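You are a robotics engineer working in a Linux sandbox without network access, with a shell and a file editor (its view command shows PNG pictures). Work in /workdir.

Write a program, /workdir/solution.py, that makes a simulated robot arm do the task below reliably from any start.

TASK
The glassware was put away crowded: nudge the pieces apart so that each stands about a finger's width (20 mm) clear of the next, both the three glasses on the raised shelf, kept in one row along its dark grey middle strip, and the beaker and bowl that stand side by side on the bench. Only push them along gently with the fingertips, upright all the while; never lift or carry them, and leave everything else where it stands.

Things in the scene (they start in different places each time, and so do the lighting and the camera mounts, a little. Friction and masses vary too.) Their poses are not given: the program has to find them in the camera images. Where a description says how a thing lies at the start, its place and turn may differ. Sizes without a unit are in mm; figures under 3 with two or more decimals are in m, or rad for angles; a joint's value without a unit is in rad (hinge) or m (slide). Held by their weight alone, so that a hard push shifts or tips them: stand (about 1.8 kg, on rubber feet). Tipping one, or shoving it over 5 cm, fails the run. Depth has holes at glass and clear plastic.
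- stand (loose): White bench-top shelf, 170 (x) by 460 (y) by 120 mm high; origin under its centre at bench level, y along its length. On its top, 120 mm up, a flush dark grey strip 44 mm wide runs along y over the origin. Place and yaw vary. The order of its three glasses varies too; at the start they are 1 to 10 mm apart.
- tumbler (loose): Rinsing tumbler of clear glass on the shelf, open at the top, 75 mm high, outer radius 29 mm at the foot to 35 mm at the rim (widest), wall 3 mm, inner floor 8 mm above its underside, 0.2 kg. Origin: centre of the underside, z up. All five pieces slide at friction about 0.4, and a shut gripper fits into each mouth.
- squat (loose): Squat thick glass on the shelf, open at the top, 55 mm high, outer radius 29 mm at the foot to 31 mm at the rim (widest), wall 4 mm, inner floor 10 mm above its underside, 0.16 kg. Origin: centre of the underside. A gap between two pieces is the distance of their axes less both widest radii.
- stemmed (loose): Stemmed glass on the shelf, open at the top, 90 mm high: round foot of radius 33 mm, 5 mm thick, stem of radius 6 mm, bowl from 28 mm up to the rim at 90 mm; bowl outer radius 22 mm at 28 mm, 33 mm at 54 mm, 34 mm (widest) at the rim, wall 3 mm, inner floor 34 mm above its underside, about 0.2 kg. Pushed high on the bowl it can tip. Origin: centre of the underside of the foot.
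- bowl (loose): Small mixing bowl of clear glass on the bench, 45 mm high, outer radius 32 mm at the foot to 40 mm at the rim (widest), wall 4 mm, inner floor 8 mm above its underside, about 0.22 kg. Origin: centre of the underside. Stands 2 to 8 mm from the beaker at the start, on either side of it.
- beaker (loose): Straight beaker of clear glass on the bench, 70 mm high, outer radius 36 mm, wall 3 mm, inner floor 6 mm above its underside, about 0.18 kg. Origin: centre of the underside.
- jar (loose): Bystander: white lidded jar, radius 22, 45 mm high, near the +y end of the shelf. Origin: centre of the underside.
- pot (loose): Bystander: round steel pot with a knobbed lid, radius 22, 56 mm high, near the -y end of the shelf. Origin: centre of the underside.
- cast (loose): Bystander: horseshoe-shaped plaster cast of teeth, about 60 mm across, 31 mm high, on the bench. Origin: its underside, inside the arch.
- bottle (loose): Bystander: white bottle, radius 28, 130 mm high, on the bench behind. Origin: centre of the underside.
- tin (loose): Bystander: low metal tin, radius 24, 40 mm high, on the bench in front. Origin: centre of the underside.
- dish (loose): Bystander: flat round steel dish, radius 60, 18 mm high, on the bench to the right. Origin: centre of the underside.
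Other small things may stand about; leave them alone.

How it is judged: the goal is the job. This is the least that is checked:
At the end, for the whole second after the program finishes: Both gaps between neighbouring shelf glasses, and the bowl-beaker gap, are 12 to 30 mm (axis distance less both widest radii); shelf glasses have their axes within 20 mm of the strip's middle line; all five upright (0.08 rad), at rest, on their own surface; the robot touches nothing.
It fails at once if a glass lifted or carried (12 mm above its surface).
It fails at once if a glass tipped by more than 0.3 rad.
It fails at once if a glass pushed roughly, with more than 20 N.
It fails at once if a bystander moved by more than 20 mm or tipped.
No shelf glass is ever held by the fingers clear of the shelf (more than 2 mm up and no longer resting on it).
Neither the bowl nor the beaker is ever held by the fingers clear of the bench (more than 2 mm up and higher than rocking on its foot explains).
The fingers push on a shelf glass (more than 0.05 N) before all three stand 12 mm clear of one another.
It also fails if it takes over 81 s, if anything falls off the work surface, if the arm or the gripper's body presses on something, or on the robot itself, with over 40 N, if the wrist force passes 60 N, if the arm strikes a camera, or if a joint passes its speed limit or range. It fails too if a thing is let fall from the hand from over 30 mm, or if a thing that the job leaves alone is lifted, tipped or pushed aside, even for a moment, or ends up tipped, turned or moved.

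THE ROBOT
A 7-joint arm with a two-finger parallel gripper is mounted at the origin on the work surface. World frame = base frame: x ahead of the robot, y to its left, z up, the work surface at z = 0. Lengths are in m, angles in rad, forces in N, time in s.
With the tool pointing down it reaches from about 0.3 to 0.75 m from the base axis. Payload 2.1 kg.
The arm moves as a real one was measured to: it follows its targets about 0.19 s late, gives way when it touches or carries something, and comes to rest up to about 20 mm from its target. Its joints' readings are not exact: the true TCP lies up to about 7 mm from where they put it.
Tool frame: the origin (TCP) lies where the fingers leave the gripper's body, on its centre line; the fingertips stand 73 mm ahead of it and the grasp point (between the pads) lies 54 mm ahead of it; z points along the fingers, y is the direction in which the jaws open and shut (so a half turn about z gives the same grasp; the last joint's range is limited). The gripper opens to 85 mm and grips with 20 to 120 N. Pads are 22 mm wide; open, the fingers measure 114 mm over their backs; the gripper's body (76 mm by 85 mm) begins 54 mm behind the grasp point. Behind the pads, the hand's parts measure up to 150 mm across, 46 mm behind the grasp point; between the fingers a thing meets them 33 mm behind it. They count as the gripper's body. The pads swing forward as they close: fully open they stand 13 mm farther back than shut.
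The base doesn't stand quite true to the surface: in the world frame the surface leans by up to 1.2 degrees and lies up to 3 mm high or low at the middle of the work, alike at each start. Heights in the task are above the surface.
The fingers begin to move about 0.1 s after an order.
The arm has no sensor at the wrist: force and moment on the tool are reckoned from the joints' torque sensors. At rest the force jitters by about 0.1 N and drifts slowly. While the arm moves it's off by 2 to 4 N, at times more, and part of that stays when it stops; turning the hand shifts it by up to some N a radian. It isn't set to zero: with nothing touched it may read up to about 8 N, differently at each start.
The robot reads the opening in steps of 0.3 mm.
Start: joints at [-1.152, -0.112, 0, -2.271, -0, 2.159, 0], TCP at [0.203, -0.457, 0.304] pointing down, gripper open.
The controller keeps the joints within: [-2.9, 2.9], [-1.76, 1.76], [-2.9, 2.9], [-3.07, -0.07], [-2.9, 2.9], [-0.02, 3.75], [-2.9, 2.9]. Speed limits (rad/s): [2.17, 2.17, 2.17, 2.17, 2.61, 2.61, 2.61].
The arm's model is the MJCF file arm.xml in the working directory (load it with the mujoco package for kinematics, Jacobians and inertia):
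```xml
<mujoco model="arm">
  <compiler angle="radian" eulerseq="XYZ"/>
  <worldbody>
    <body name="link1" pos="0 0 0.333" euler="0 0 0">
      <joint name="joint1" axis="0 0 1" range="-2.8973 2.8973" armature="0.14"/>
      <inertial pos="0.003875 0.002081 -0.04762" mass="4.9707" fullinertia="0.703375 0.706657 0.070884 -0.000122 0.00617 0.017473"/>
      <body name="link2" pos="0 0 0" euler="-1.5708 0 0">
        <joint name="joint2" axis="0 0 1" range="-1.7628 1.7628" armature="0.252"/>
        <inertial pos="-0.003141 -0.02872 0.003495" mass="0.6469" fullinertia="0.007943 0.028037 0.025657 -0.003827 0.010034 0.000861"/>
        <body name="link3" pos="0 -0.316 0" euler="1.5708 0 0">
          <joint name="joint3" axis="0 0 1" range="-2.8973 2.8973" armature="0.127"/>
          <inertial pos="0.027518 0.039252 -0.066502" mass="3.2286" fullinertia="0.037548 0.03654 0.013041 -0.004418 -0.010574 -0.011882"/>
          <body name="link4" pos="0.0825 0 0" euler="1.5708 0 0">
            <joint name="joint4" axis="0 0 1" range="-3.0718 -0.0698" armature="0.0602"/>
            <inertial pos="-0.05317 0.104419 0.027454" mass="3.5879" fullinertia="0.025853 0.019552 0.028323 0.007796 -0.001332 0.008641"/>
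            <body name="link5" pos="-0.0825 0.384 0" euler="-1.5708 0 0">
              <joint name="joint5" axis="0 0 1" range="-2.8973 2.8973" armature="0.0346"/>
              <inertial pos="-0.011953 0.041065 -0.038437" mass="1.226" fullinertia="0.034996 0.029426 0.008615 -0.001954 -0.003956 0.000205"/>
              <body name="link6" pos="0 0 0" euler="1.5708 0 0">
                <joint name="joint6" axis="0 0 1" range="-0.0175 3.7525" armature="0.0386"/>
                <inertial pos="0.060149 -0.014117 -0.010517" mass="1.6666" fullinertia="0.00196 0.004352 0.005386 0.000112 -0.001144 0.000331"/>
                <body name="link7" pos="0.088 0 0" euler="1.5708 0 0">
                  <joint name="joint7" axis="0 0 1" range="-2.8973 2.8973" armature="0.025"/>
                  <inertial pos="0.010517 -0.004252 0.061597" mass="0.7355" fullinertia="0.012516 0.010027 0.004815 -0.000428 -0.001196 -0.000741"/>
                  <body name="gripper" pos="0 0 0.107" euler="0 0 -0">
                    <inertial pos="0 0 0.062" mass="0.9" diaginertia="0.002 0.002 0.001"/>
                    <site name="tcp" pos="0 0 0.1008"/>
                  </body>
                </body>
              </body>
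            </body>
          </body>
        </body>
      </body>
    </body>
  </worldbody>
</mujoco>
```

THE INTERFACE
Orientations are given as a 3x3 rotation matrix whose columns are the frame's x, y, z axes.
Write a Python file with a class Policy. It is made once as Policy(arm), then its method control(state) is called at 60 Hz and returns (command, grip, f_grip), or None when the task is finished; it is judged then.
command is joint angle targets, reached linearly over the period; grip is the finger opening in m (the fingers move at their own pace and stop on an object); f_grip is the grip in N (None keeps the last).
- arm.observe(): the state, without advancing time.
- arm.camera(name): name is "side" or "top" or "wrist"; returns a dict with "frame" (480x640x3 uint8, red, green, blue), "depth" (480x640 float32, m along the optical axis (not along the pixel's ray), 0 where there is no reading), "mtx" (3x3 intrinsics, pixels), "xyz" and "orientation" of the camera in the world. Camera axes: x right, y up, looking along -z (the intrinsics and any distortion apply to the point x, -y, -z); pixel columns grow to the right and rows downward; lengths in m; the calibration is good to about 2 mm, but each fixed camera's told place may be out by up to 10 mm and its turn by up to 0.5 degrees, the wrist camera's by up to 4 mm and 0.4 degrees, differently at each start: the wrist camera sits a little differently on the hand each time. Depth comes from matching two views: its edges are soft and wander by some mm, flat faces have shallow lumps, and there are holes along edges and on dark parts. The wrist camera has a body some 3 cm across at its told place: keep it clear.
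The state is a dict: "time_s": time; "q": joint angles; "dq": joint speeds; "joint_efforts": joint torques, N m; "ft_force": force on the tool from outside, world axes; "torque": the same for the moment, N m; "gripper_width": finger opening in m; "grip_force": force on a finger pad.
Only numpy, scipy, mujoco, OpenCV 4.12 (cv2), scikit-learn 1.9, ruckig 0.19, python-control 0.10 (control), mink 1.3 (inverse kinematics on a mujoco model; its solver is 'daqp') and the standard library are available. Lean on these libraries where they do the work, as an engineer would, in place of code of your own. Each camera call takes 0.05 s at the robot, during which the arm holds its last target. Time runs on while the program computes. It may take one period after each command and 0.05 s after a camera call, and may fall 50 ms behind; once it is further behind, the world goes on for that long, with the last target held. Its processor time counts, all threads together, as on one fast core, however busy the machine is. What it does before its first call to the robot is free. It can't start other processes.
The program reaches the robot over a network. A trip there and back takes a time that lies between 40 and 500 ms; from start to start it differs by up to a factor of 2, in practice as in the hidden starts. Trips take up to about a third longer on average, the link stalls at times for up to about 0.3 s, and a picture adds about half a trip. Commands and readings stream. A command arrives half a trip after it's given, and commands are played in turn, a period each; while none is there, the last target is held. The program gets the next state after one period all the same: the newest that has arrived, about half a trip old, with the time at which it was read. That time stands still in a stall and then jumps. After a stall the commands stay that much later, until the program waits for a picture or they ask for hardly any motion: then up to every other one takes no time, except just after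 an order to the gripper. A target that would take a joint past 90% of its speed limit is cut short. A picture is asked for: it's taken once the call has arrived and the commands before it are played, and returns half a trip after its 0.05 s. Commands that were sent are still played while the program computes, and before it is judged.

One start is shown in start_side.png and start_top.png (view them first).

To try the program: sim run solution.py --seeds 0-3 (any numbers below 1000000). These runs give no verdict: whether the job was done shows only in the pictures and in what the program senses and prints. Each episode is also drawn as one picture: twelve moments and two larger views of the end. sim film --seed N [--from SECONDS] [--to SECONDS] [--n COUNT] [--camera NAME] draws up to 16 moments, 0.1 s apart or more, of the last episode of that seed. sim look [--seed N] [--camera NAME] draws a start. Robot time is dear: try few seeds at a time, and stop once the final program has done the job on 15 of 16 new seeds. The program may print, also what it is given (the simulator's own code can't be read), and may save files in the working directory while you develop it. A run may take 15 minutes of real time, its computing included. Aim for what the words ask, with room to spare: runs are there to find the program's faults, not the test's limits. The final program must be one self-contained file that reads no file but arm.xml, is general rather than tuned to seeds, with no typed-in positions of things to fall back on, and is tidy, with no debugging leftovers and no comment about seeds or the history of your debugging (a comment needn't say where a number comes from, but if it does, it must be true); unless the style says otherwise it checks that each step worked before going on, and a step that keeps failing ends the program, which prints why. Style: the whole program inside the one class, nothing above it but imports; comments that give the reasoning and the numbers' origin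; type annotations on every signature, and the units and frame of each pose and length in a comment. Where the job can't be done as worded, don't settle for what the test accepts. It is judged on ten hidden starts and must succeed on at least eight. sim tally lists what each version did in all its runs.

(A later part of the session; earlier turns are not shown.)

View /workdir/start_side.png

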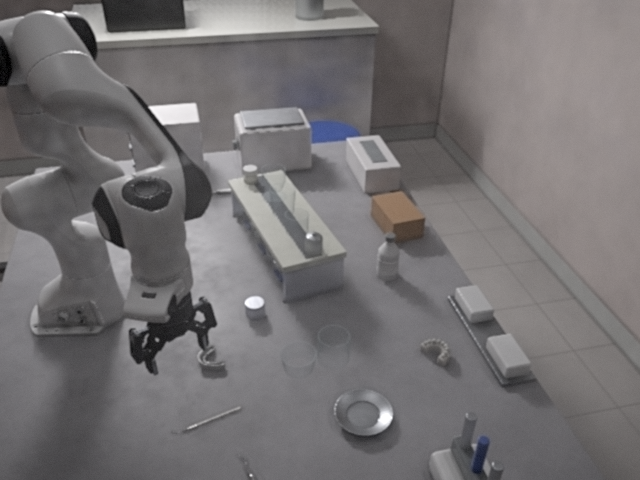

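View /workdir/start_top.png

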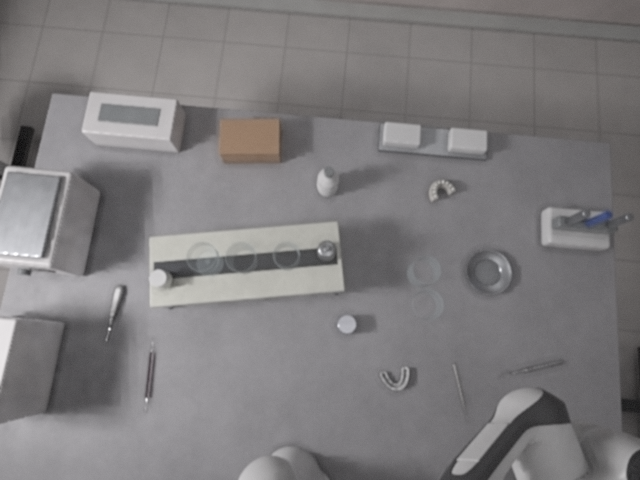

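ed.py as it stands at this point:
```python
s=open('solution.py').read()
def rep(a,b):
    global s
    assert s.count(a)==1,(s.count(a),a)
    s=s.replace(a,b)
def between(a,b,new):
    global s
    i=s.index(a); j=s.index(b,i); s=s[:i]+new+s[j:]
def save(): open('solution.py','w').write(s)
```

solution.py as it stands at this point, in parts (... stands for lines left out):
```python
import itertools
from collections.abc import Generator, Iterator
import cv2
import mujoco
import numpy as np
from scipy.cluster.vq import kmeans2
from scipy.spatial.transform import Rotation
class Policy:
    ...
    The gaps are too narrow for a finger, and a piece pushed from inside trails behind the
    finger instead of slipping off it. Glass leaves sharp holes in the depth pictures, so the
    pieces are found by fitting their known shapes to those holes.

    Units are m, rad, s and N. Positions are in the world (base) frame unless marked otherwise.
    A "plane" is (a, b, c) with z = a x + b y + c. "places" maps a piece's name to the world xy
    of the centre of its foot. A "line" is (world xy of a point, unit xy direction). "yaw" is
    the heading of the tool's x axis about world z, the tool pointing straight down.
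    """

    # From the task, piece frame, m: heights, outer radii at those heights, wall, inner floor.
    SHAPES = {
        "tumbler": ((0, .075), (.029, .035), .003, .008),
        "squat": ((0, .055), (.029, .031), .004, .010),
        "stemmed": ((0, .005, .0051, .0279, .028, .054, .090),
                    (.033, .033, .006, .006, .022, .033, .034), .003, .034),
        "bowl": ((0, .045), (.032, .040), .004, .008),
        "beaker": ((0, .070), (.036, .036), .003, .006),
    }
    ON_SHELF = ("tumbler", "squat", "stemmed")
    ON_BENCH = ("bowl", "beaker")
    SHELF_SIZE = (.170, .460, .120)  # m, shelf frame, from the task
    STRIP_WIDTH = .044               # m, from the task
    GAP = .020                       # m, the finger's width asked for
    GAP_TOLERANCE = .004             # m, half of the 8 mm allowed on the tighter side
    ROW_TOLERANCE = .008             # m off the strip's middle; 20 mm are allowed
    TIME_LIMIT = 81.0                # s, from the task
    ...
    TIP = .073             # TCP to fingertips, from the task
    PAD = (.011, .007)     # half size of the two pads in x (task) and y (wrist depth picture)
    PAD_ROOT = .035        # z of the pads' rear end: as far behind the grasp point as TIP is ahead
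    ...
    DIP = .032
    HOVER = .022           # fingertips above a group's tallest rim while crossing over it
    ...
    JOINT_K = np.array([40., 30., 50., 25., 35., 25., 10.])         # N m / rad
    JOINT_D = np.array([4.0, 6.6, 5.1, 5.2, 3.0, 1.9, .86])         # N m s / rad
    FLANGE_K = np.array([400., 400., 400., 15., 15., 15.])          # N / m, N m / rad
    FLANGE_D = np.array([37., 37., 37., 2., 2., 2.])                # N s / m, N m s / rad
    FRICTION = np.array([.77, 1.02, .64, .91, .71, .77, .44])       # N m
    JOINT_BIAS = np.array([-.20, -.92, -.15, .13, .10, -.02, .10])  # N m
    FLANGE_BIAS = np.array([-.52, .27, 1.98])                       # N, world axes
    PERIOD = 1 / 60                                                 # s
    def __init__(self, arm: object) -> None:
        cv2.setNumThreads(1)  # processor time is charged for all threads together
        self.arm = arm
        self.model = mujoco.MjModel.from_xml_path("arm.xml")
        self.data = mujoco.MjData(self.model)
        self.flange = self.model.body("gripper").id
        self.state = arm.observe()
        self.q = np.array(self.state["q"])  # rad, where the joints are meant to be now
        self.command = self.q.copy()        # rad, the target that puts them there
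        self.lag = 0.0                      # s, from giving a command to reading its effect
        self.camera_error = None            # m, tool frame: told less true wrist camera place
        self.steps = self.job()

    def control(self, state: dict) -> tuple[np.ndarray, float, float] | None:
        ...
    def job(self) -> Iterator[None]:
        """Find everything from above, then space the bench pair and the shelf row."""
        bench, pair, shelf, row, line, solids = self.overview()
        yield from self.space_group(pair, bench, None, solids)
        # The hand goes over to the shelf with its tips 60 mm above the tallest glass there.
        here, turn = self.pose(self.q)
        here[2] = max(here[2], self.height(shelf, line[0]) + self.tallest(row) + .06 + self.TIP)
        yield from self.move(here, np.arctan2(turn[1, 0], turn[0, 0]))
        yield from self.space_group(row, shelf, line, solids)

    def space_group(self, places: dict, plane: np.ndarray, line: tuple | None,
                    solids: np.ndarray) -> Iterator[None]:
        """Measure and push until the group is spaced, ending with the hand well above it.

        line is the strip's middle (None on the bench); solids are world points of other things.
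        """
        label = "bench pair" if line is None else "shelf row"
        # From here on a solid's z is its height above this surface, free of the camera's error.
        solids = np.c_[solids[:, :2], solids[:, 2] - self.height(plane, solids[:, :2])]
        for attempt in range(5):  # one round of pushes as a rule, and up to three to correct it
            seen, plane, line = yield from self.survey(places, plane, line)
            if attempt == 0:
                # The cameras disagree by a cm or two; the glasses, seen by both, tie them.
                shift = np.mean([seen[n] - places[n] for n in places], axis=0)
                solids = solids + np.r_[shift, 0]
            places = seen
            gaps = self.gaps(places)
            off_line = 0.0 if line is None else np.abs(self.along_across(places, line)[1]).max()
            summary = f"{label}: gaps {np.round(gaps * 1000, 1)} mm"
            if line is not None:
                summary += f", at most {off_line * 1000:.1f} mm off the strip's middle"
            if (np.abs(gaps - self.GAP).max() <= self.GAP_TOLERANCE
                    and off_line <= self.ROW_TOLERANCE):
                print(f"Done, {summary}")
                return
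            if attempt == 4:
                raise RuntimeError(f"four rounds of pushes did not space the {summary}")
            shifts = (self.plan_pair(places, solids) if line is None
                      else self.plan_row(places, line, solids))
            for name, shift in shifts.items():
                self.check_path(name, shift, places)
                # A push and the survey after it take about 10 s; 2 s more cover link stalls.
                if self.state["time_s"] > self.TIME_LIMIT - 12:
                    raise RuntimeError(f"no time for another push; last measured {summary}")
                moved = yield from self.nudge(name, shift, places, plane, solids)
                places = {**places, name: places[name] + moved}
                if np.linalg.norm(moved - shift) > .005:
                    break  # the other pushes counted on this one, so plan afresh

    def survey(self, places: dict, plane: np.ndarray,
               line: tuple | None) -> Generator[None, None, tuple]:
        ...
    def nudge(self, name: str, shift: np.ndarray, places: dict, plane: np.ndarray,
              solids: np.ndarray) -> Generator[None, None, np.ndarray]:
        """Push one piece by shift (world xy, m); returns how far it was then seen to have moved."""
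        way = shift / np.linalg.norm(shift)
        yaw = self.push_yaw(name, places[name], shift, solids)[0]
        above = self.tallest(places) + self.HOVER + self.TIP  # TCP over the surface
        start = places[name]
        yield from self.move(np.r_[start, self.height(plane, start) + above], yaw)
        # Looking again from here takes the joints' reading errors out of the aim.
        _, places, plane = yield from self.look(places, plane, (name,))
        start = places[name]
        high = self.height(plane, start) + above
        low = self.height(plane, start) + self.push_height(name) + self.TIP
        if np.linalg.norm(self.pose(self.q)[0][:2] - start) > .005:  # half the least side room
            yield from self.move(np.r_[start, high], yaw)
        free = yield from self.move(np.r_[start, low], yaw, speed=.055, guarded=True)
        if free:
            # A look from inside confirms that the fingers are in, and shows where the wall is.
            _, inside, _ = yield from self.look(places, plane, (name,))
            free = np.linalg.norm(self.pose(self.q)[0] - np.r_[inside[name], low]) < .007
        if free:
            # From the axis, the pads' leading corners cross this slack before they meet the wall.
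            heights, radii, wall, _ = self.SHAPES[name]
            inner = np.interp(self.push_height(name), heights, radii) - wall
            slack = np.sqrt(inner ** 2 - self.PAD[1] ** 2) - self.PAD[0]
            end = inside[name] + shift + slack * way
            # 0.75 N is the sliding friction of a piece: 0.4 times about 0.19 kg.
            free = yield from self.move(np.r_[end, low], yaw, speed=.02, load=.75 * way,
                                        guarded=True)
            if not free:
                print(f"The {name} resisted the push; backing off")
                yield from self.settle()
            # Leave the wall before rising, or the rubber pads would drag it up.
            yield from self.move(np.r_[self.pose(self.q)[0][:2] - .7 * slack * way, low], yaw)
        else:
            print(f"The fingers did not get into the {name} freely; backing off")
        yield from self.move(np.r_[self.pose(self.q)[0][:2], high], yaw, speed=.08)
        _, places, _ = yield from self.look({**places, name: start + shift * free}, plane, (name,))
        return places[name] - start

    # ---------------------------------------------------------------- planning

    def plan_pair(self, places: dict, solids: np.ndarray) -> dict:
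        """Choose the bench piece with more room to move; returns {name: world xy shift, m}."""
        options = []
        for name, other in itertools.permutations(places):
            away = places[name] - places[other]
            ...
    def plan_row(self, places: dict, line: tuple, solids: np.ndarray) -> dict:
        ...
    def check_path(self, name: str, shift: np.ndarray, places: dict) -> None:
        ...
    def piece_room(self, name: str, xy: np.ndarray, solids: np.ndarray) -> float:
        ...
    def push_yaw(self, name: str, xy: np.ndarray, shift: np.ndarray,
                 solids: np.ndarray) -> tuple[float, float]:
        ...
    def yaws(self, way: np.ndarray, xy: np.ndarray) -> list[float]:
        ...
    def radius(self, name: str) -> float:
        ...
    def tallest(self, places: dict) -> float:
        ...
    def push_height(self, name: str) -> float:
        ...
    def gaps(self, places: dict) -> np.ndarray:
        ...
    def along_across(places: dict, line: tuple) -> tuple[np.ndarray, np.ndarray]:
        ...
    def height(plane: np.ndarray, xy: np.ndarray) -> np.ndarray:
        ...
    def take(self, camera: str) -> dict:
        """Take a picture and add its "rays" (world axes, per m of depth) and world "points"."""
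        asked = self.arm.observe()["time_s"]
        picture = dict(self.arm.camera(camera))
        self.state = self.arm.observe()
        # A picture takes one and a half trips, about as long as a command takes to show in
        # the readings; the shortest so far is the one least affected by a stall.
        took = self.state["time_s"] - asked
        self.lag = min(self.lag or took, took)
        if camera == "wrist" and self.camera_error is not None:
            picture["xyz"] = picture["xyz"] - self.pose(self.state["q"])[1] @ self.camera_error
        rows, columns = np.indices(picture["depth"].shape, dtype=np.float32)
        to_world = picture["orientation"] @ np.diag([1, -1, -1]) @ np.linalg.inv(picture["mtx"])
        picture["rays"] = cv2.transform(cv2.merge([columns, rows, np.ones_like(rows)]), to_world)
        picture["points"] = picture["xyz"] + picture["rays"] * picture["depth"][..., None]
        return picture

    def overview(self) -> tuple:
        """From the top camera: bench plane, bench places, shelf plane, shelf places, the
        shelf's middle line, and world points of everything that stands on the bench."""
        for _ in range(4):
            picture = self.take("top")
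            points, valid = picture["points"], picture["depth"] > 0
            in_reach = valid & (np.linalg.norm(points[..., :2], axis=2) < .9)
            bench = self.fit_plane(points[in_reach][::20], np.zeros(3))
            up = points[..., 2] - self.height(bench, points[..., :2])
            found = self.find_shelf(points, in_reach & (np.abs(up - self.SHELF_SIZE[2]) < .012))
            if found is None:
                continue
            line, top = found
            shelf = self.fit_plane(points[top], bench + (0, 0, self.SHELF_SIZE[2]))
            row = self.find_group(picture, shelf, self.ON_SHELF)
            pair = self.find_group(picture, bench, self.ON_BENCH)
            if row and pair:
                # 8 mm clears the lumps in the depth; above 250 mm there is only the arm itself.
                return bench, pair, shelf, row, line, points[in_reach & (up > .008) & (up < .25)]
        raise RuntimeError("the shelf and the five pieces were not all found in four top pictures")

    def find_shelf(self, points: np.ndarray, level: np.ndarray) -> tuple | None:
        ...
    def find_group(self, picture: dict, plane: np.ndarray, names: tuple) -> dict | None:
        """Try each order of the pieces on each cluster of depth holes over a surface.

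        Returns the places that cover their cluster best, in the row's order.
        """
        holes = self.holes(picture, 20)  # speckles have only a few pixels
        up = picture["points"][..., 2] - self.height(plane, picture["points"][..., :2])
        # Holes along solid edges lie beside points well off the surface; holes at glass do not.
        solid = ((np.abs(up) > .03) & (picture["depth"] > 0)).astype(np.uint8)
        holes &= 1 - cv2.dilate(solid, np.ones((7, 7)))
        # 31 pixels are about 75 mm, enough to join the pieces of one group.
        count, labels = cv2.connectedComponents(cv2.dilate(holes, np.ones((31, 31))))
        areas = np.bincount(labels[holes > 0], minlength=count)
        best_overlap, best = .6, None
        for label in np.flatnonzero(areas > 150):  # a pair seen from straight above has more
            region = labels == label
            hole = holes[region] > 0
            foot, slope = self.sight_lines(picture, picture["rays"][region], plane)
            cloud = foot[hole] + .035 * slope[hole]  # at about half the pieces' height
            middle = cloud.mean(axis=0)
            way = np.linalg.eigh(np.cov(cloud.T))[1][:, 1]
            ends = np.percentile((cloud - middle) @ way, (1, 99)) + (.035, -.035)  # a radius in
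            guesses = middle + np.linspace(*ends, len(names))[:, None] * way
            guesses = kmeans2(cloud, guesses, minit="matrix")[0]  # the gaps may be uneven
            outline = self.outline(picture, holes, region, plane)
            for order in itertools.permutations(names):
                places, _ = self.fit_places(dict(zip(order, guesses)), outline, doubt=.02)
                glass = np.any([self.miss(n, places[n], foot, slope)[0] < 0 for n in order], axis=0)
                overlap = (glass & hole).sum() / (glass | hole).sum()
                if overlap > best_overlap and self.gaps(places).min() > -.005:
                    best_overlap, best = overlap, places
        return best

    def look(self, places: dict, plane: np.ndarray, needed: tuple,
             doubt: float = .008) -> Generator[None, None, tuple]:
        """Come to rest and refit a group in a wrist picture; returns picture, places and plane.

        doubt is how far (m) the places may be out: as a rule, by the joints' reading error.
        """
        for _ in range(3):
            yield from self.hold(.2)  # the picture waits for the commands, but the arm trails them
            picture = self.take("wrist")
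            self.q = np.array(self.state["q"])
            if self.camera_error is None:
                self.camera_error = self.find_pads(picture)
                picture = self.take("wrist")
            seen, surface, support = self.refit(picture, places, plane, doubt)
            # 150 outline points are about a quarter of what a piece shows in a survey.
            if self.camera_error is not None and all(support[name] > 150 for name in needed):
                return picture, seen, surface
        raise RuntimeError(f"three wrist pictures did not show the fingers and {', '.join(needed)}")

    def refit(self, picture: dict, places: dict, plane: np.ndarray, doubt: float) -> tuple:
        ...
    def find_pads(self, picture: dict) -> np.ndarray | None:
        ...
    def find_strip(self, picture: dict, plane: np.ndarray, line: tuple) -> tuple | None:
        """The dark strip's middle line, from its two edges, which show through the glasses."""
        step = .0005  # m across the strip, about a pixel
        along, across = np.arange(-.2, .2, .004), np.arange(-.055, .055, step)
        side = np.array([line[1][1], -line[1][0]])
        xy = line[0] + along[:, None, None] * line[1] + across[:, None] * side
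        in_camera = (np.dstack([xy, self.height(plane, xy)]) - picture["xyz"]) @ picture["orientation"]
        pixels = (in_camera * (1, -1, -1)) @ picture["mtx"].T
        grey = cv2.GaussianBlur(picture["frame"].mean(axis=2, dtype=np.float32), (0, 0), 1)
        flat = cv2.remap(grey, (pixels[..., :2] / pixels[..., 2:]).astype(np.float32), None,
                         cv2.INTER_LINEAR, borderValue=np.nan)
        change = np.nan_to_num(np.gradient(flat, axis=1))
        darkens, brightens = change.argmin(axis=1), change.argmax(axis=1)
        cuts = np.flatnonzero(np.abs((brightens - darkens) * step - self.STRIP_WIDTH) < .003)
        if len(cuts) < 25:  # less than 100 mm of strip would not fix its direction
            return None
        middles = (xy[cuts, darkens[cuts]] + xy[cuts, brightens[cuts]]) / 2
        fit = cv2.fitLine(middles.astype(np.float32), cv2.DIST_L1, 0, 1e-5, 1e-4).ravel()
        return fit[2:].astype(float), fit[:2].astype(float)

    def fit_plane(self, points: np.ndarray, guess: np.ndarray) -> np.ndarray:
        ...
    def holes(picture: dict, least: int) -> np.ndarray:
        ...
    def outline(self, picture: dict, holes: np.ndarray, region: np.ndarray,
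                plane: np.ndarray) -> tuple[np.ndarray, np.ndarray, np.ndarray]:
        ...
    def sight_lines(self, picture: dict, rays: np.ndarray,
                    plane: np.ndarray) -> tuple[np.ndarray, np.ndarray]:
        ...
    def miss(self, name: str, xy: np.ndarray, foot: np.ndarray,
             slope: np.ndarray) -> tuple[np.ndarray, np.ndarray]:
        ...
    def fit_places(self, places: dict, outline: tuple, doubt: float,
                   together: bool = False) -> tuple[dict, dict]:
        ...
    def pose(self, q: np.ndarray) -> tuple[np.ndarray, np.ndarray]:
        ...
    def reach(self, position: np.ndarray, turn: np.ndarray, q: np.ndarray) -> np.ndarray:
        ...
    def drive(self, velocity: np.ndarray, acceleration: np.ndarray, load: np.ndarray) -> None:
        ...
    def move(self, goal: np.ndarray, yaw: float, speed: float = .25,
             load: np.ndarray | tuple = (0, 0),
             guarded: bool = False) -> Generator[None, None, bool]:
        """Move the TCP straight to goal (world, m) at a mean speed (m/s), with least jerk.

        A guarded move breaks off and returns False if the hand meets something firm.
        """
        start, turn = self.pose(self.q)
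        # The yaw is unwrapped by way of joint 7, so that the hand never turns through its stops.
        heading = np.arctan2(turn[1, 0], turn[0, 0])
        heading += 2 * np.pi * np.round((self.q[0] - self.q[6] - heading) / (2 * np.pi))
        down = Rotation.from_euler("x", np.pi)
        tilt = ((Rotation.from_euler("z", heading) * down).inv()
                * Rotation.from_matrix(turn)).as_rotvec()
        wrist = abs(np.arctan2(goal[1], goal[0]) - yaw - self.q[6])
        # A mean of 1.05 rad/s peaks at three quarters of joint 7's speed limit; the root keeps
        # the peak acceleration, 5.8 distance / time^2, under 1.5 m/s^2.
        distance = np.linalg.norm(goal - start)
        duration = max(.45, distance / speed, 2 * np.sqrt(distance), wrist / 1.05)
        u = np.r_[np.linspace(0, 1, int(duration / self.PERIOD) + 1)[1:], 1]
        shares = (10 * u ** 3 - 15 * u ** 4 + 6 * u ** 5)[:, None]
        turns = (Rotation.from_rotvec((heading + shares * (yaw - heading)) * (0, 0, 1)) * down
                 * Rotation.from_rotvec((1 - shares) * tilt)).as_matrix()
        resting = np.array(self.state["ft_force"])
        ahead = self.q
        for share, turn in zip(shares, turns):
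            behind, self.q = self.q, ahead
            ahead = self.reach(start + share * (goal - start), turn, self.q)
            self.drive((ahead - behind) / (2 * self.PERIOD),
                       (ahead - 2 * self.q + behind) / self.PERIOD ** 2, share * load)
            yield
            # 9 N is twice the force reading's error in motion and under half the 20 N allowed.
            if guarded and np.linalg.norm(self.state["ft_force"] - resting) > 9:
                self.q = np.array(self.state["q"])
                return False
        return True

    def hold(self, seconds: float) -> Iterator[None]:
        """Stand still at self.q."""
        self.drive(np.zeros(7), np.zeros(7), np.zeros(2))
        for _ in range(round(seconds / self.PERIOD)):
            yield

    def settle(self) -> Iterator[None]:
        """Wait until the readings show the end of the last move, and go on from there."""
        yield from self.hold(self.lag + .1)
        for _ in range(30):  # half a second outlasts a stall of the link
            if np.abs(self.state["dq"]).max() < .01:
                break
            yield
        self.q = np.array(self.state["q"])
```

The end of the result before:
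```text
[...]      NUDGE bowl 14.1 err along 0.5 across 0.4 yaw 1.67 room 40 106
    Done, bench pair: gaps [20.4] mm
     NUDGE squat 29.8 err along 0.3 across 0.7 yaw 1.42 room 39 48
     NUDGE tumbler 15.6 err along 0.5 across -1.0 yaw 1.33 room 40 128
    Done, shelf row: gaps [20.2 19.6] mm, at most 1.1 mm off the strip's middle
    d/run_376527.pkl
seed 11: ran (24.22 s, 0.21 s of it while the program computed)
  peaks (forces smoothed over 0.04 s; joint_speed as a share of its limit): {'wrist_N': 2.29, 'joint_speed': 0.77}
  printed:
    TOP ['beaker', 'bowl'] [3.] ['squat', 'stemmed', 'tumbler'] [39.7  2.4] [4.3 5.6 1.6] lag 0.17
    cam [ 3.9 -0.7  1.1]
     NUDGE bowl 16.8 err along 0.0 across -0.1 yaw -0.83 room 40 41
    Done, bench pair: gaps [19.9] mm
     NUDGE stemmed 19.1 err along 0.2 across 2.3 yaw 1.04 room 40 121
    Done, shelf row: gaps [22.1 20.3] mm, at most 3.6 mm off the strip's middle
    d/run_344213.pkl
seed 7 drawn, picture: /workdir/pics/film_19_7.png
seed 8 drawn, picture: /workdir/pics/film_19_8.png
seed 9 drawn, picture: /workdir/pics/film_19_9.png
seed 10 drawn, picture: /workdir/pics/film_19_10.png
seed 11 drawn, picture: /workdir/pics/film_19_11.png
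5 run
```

```bash
cd /workdir; grep -B6 "NUDGE stemmed" log_7-11.txt; sim film --seed 11 --from 17.5 --to 22 --n 12 --camera wrist; python - <<'E'
import pickle,numpy as np,glob
from solution import Policy
np.set_printoptions(precision=1,suppress=True,linewidth=200,legacy='1.25')
class A:
    def observe(s): return s.c['st']
    def camera(s,n): return s.c
for f in glob.glob('d/run_3*'):
  P,L=pickle.load(open(f,'rb')); a=A(); a.c=P[0]; p=Policy(a); b,pair,sh,row,line,sol=p.overview(); pic=p.take('top'); X=pic['points'][pic['depth']>0]; o=[]
  for g,pl in((pair,b),(row,sh)):
    k=np.min([np.linalg.norm(X[:,:2]-c,axis=1) for c in g.values()],0)<.06; up=X[k,2]-p.height(pl,X[k,:2]); o.append(np.sort(up)[[-30,-10,-3,-1]]*1e3)
    foot,sl=p.sight_lines(pic,pic['rays'].reshape(-1,3),pl); m=np.min([p.miss(n,g[n],foot,sl)[0] for n in g],0); h=(p.holes(pic,20).ravel()>0)&(m<.02); o.append((round(((m<0)&h).sum()/((m<0)|h).sum(),2),h.sum()))
  print(f,*o)
E
cp $(ls -t pics/*.png | head -1) m.png
```

View /workdir/m.png

```text
     NUDGE squat 14.0 err along 0.4 across 0.9 yaw 1.29 room 40 133
       look 23.2 [-0.9  1.7] [-1.4  1.9] [-1.8  2.3] [254, 958, 687] gaps [20.5 20.6] tilt [4.3 3.8] err [-0.1  0.1  0.5]
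       guarded 23.0-24.2 maxF 3.4
       look 24.6 [-0.5  0.8] [-0.4  0.7] [-0.5  0.8] [0, 980, 695] gaps [20.4 20.7] tilt [9.7 5.5] err [ 0.  -0.2  0.5]
       guarded 24.4-26.4 maxF 4.0
       look 28.0 [-0.1  0. ] [-0.1  0.2] [1.4 2.4] [205, 1010, 661] gaps [20.6 22.5] tilt [3.9 3.3] err [0.6 0.1 0.1]
     NUDGE stemmed 18.2 err along 1.9 across -2.1 yaw 0.24 room 40 45
--
       look 14.7 [19.9 -2.1] [21.4 -2.7] [23.  -2.8] [707, 483, 731] gaps [39.6  2.6] tilt [11.   7.8] err [0.  0.1 0.2]
       look 16.3 [-3.6  1.2] [-3.6  1.7] [-4.5  2.9] [699, 615, 143] gaps [40.1  3.6] tilt [0.7 8.2] err [ 0.2 -0.3  0.2]
       guarded 16.1-17.3 maxF 3.6
       look 17.8 [-0.8  0.4] [-0.9  0.5] [-0.9  0.4] [865, 682, 0] gaps [40.2  3.5] tilt [-0.1  9.1] err [ 0.1 -0.2  0.3]
       guarded 17.5-19.6 maxF 5.3
       look 21.2 [ 0.1 -0.2] [-2.1  1. ] [0.6 0. ] [1109, 647, 56] gaps [22.6 21.7] tilt [0.3 7.8] err [-0.1 -0.2  0.7]
     NUDGE stemmed 19.1 err along 0.2 across 2.3 yaw 1.04 room 40 121
picture: /workdir/pics/part_0_11.png
d/run_349133.pkl [5.4 6.4 8.  9.2] (0.94, 895) [5.7 6.6 7.1 9.8] (0.96, 1684)
d/run_339109.pkl [5.6 6.4 7.9 8.9] (0.93, 777) [6.3 7.3 8.4 9.1] (0.96, 1885)
d/run_371144.pkl [6.  6.9 8.  8.2] (0.95, 846) [5.7 6.4 7.1 8.4] (0.97, 1963)
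d/run_376527.pkl [6.1 7.5 8.4 9.5] (0.92, 741) [5.6 6.4 7.1 9.1] (0.96, 1661)
d/run_374589.pkl [5.5 6.7 8.  9. ] (0.92, 696) [5.4 6.2 7.  7.5] (0.97, 1899)
d/run_332829.pkl [6.1 7.2 7.7 8.1] (0.93, 723) [5.1 6.  7.6 7.7] (0.96, 1897)
d/run_364827.pkl [6.2 7.  8.4 9.7] (0.93, 700) [5.5 6.4 7.2 7.9] (0.96, 1882)
d/run_344213.pkl [6.  6.6 8.  8.3] (0.94, 747) [5.9 6.9 8.1 8.1] (0.96, 1754)
d/run_352264.pkl [5.9 6.9 7.7 8.3] (0.94, 751) [ 6.8  8.2 12.9 16.7] (0.94, 1464)
d/run_352266.pkl [ 5.8  6.6  7.5 13.2] (0.94, 776) [6.  7.3 8.5 8.9] (0.96, 1710)
```

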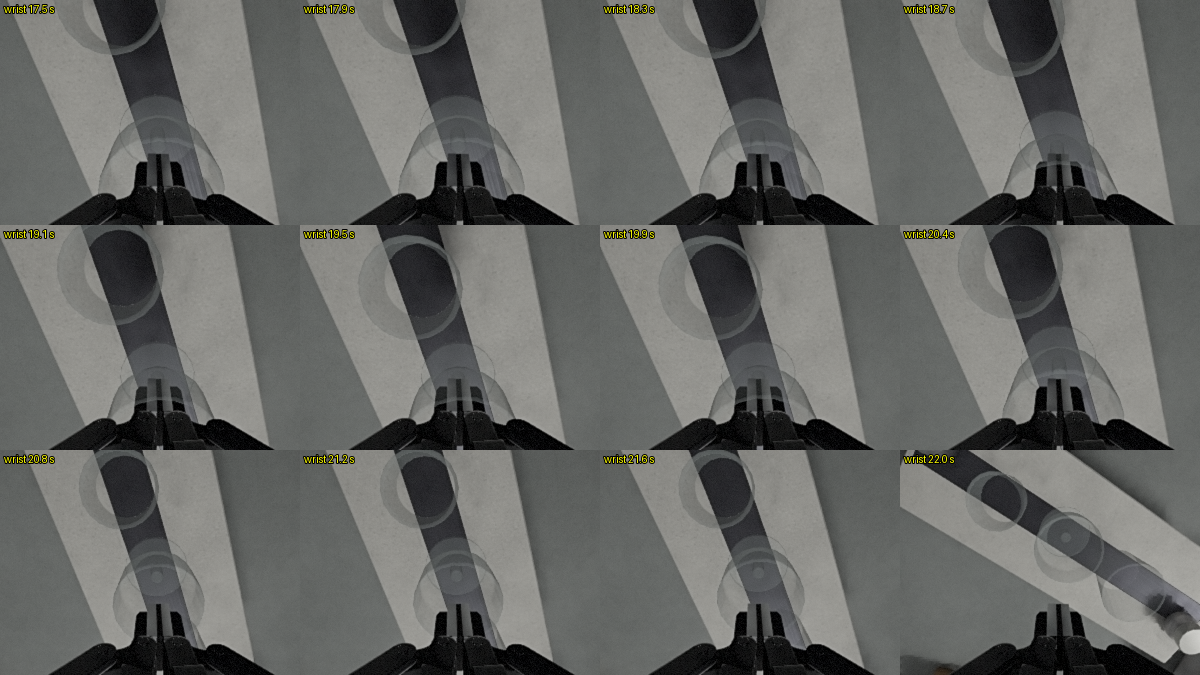

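```bash
cd /workdir; python - <<'E'
from ed import *
between("                # 8 mm clears the lumps",'        raise RuntimeError("the shelf and the five','''                # Opening takes out one-pixel spikes, which reach 15 mm; what is left of the noise
                # stays under 8 mm. Above 300 mm there is only the arm itself.
                up = cv2.morphologyEx(up * valid, cv2.MORPH_OPEN, np.ones((3, 3)))
                points[..., 2] = up + self.height(bench, points[..., :2])
                return bench, pair, shelf, row, line, points[in_reach & (up > .008) & (up < .3)]
''')
rep('''        self.lag = 0.0                      # s, from giving a command to reading its effect
''','')
rep('''        asked = self.arm.observe()["time_s"]
''','')
between("        # A picture takes one and a half",'        if camera == "wrist" and','')
import ed
ed.s=ed.s[:ed.s.index("\n    def settle")]
between("        if free:\n            # From the axis","    # ---------------------------------------------------------------- planning",'''        expected = start
        if free:
            expected = start + (yield from self.push(name, np.r_[inside[name], low], shift, yaw))
        else:
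            print(f"The fingers did not get into the {name} freely; backing off")
        yield from self.move(np.r_[self.pose(self.q)[0][:2], high], yaw, speed=.08)
        _, places, _ = yield from self.look({**places, name: expected}, plane, (name,))
        return places[name] - start

    def push(self, name: str, centred: np.ndarray, shift: np.ndarray,
             yaw: float) -> Generator[None, None, np.ndarray]:
        """With the fingers in a piece's mouth, push it by shift (world xy, m) and leave its wall.

        centred is the world TCP position on its axis. Returns the part of the shift carried out.
        """
        way = np.r_[shift, 0] / np.linalg.norm(shift)
        # From the axis, the pads' leading corners cross this slack before they meet the wall.
        heights, radii, wall, _ = self.SHAPES[name]
        inner = np.interp(self.push_height(name), heights, radii) - wall
        slack = np.sqrt(inner ** 2 - self.PAD[1] ** 2) - self.PAD[0]
        end = centred + (slack + np.linalg.norm(shift)) * way
        # 0.75 N is the sliding friction of a piece: 0.4 times the weight of about 0.19 kg.
        if not (yield from self.move(end, yaw, speed=.02, load=.75 * way[:2], guarded=True)):
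            print(f"The {name} resisted the push; backing off")
        reached = self.pose(self.q)[0]
        # Leave the wall before rising, or the rubber pads would drag it up.
        yield from self.move(reached - .7 * slack * way, yaw)
        return max(0, (reached - centred) @ way - slack) * way[:2]

''')
rep('''        way = shift / np.linalg.norm(shift)
        yaw = self.push_yaw''','''        yaw = self.push_yaw''')
rep("# A look from inside confirms that the fingers are in, and shows where the wall is.","# A look from inside shows where the wall is, and that the fingers are in: within\n            # 7 mm of the axis they are clear of the wall even in the narrowest piece.")
rep("# 150 outline points are about a quarter of what a piece shows in a survey.","# An upright piece in view matches 480 outline points or more; half of that will do.")
rep("support[name] > 150","support[name] > 240")
rep("# a pair seen from straight above has more","# the bench pair has about 700")
rep("# 9 N is twice the force reading's error in motion and under half the 20 N allowed.","# Free slow moves shift the reading by up to 5.5 N; 9 N is under half the 20 allowed.")
rep('''    the heading of the tool's x axis about world z, the tool pointing straight down.
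''','''    the heading of the tool's x axis about world z, the tool pointing straight down. "solids"
    are points on the things to keep clear of: world xy and height above the group's surface.
''')
rep('''                    solids: np.ndarray) -> Iterator[None]:''','''                    others: np.ndarray) -> Iterator[None]:''')
rep("solids are world points of other things","others are world points of other things")
rep('''        # From here on a solid's z is its height above this surface, free of the camera's error.
        solids = np.c_[solids[:, :2], solids[:, 2] - self.height(plane, solids[:, :2])]''','''        # Heights above the plane that the same camera saw are free of that camera's error.
        solids = np.c_[others[:, :2], others[:, 2] - self.height(plane, others[:, :2])]''')
rep("line, solids = self.overview","line, others = self.overview"); rep("bench, None, solids)","bench, None, others)"); rep("row, shelf, line, solids)","row, shelf, line, others)")
rep('''        in_camera = (np.dstack([xy, self.height(plane, xy)]) - picture["xyz"]) @ picture["orientation"]
        pixels = (in_camera * (1, -1, -1)) @''','''        from_eye = np.dstack([xy, self.height(plane, xy)]) - picture["xyz"]
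        pixels = (from_eye @ picture["orientation"] * (1, -1, -1)) @''')
rep("returns how far it was then seen to have moved","returns the shift that was then seen")
save()
import pickle,numpy as np,glob,cv2
from solution import Policy
class A:
    def observe(s): return s.c['st']
    def camera(s,n): return s.c
ims=[]
for f in sorted(glob.glob('d/run_3*')):
  P,L=pickle.load(open(f,'rb')); a=A(); a.c=P[0]; p=Policy(a); b,pair,sh,row,line,sol=p.overview(); pic=p.take('top'); X=pic['points'][pic['depth']>0]
  o=[]
  for g,pl in((pair,b),(row,sh)):
    k=np.min([np.linalg.norm(sol[:,:2]-c,axis=1) for c in g.values()],0)<.06; o.append((sol[k,2]-p.height(pl,sol[k,:2])).max(initial=0).round(4))
  print(f,'tallest clutter',X[(X[:,1]>.2)&(X[:,0]<.9),2].max().round(3),*o)
  im=np.zeros((350,600),np.uint8); im[np.clip((.9-sol[:,0])/.0027,0,349).astype(int),np.clip((.8-sol[:,1])/.0027,0,599).astype(int)]=np.clip(80+sol[:,2]*600,0,255); ims.append(im)
cv2.imwrite('m.png',np.vstack([np.hstack(ims[:2]),np.hstack(ims[2:4])]))
E
awk 'length>100{print FILENAME": "FNR}' solution.py; sed -n 75,200p solution.py
```

View /workdir/m.png

```text
d/run_332829.pkl tallest clutter 0.213 0.0 0.0017
d/run_339109.pkl tallest clutter 0.209 0.0 0.0023
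d/run_344213.pkl tallest clutter 0.218 0.0 0.0025
d/run_349133.pkl tallest clutter 0.211 0.0 0.0026
d/run_352264.pkl tallest clutter 0.224 0.0 0.0157
d/run_352266.pkl tallest clutter 0.215 0.0132 0.0021
d/run_364827.pkl tallest clutter 0.215 0.0 0.0014
d/run_371144.pkl tallest clutter 0.22 0.0 0.0019
d/run_374589.pkl tallest clutter 0.213 0.0 0.0016
d/run_376527.pkl tallest clutter 0.221 0.0 0.0019
solution.py: 537

    def control(self, state: dict) -> tuple[np.ndarray, float, float] | None:
        self.state = state
        try:
            next(self.steps)
        except StopIteration:
            return None
        except RuntimeError as reason:
            print(f"Stopped: {reason}")
            return None
        return self.command, 0.0, 20.0  # the fingers stay shut, with the least grip

    # ---------------------------------------------------------------- the job

    def job(self) -> Iterator[None]:
        """Find everything from above, then space the bench pair and the shelf row."""
        bench, pair, shelf, row, line, others = self.overview()
        yield from self.space_group(pair, bench, None, others)
        # The hand goes over to the shelf with its tips 60 mm above the tallest glass there.
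        here, turn = self.pose(self.q)
        here[2] = max(here[2], self.height(shelf, line[0]) + self.tallest(row) + .06 + self.TIP)
        yield from self.move(here, np.arctan2(turn[1, 0], turn[0, 0]))
        yield from self.space_group(row, shelf, line, others)

    def space_group(self, places: dict, plane: np.ndarray, line: tuple | None,
                    others: np.ndarray) -> Iterator[None]:
        """Measure and push until the group is spaced, ending with the hand well above it.

        line is the strip's middle (None on the bench); others are world points of other things.
        """
        label = "bench pair" if line is None else "shelf row"
        # Heights above the plane that the same camera saw are free of that camera's error.
        solids = np.c_[others[:, :2], others[:, 2] - self.height(plane, others[:, :2])]
        for attempt in range(5):  # one round of pushes as a rule, and up to three to correct it
            seen, plane, line = yield from self.survey(places, plane, line)
            if attempt == 0:
                # The cameras disagree by a cm or two; the glasses, seen by both, tie them.
                shift = np.mean([seen[n] - places[n] for n in places], axis=0)
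                solids = solids + np.r_[shift, 0]
            places = seen
            gaps = self.gaps(places)
            off_line = 0.0 if line is None else np.abs(self.along_across(places, line)[1]).max()
            summary = f"{label}: gaps {np.round(gaps * 1000, 1)} mm"
            if line is not None:
                summary += f", at most {off_line * 1000:.1f} mm off the strip's middle"
            if (np.abs(gaps - self.GAP).max() <= self.GAP_TOLERANCE
                    and off_line <= self.ROW_TOLERANCE):
                print(f"Done, {summary}")
                return
            if attempt == 4:
                raise RuntimeError(f"four rounds of pushes did not space the {summary}")
            shifts = (self.plan_pair(places, solids) if line is None
                      else self.plan_row(places, line, solids))
            for name, shift in shifts.items():
                self.check_path(name, shift, places)
                # A push and the survey after it take about 10 s; 2 s more cover link stalls.
                if self.state["time_s"] > self.TIME_LIMIT - 12:
                    raise RuntimeError(f"no time for another push; last measured {summary}")
                moved = yield from self.nudge(name, shift, places, plane, solids)
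                places = {**places, name: places[name] + moved}
                if np.linalg.norm(moved - shift) > .005:
                    break  # the other pushes counted on this one, so plan afresh

    def survey(self, places: dict, plane: np.ndarray,
               line: tuple | None) -> Generator[None, None, tuple]:
        """Measure a whole group in one wrist picture, so that the arm's errors cancel in the gaps.

        Returns the new places, plane and line.
        """
        feet = np.array(list(places.values()))
        centre, span = (feet[0] + feet[-1]) / 2, feet[-1] - feet[0]
        # The picture's long side (tool y) lies along the group.
        yaw = self.yaws(np.array([span[1], -span[0]]), centre)[0]
        # The camera sits 82 mm behind the TCP (tool -x) and 70 mm above it, and sees past the
        # fingers from -5 to 26 degrees off the vertical. With the TCP 35 mm beyond the group
        # and 210 mm above the rims, that window is centred on it and 330 mm long.
        xy = centre + .035 * np.array([np.cos(yaw), np.sin(yaw)])
        yield from self.move(np.r_[xy, self.height(plane, xy) + self.tallest(places) + .21], yaw)
        for _ in range(3):
            # The top and wrist cameras have been seen to disagree by up to 30 mm.
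            picture, places, plane = yield from self.look(places, plane, tuple(places), doubt=.03)
            if line is None:
                return places, plane, None
            strip = self.find_strip(picture, plane, line)
            if strip is not None:
                return places, plane, strip
        raise RuntimeError("the shelf's dark strip was not found in three wrist pictures")

    def nudge(self, name: str, shift: np.ndarray, places: dict, plane: np.ndarray,
              solids: np.ndarray) -> Generator[None, None, np.ndarray]:
        """Push one piece by shift (world xy, m); returns the shift that was then seen."""
        yaw = self.push_yaw(name, places[name], shift, solids)[0]
        above = self.tallest(places) + self.HOVER + self.TIP  # TCP over the surface
        start = places[name]
        yield from self.move(np.r_[start, self.height(plane, start) + above], yaw)
        # Looking again from here takes the joints' reading errors out of the aim.
        _, places, plane = yield from self.look(places, plane, (name,))
        start = places[name]
        high = self.height(plane, start) + above
        low = self.height(plane, start) + self.push_height(name) + self.TIP
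        if np.linalg.norm(self.pose(self.q)[0][:2] - start) > .005:  # half the least side room
            yield from self.move(np.r_[start, high], yaw)
        free = yield from self.move(np.r_[start, low], yaw, speed=.055, guarded=True)
        if free:
            # A look from inside shows where the wall is, and that the fingers are in: within
            # 7 mm of the axis they are clear of the wall even in the narrowest piece.
            _, inside, _ = yield from self.look(places, plane, (name,))
            free = np.linalg.norm(self.pose(self.q)[0] - np.r_[inside[name], low]) < .007
        expected = start
        if free:
            expected = start + (yield from self.push(name, np.r_[inside[name], low], shift, yaw))
        else:
            print(f"The fingers did not get into the {name} freely; backing off")
        yield from self.move(np.r_[self.pose(self.q)[0][:2], high], yaw, speed=.08)
        _, places, _ = yield from self.look({**places, name: expected}, plane, (name,))
        return places[name] - start

    def push(self, name: str, centred: np.ndarray, shift: np.ndarray,
             yaw: float) -> Generator[None, None, np.ndarray]:
        """With the fingers in a piece's mouth, push it by shift (world xy, m) and leave its wall.

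        centred is the world TCP position on its axis. Returns the part of the shift carried out.
        """
        way = np.r_[shift, 0] / np.linalg.norm(shift)
        # From the axis, the pads' leading corners cross this slack before they meet the wall.
        heights, radii, wall, _ = self.SHAPES[name]
```

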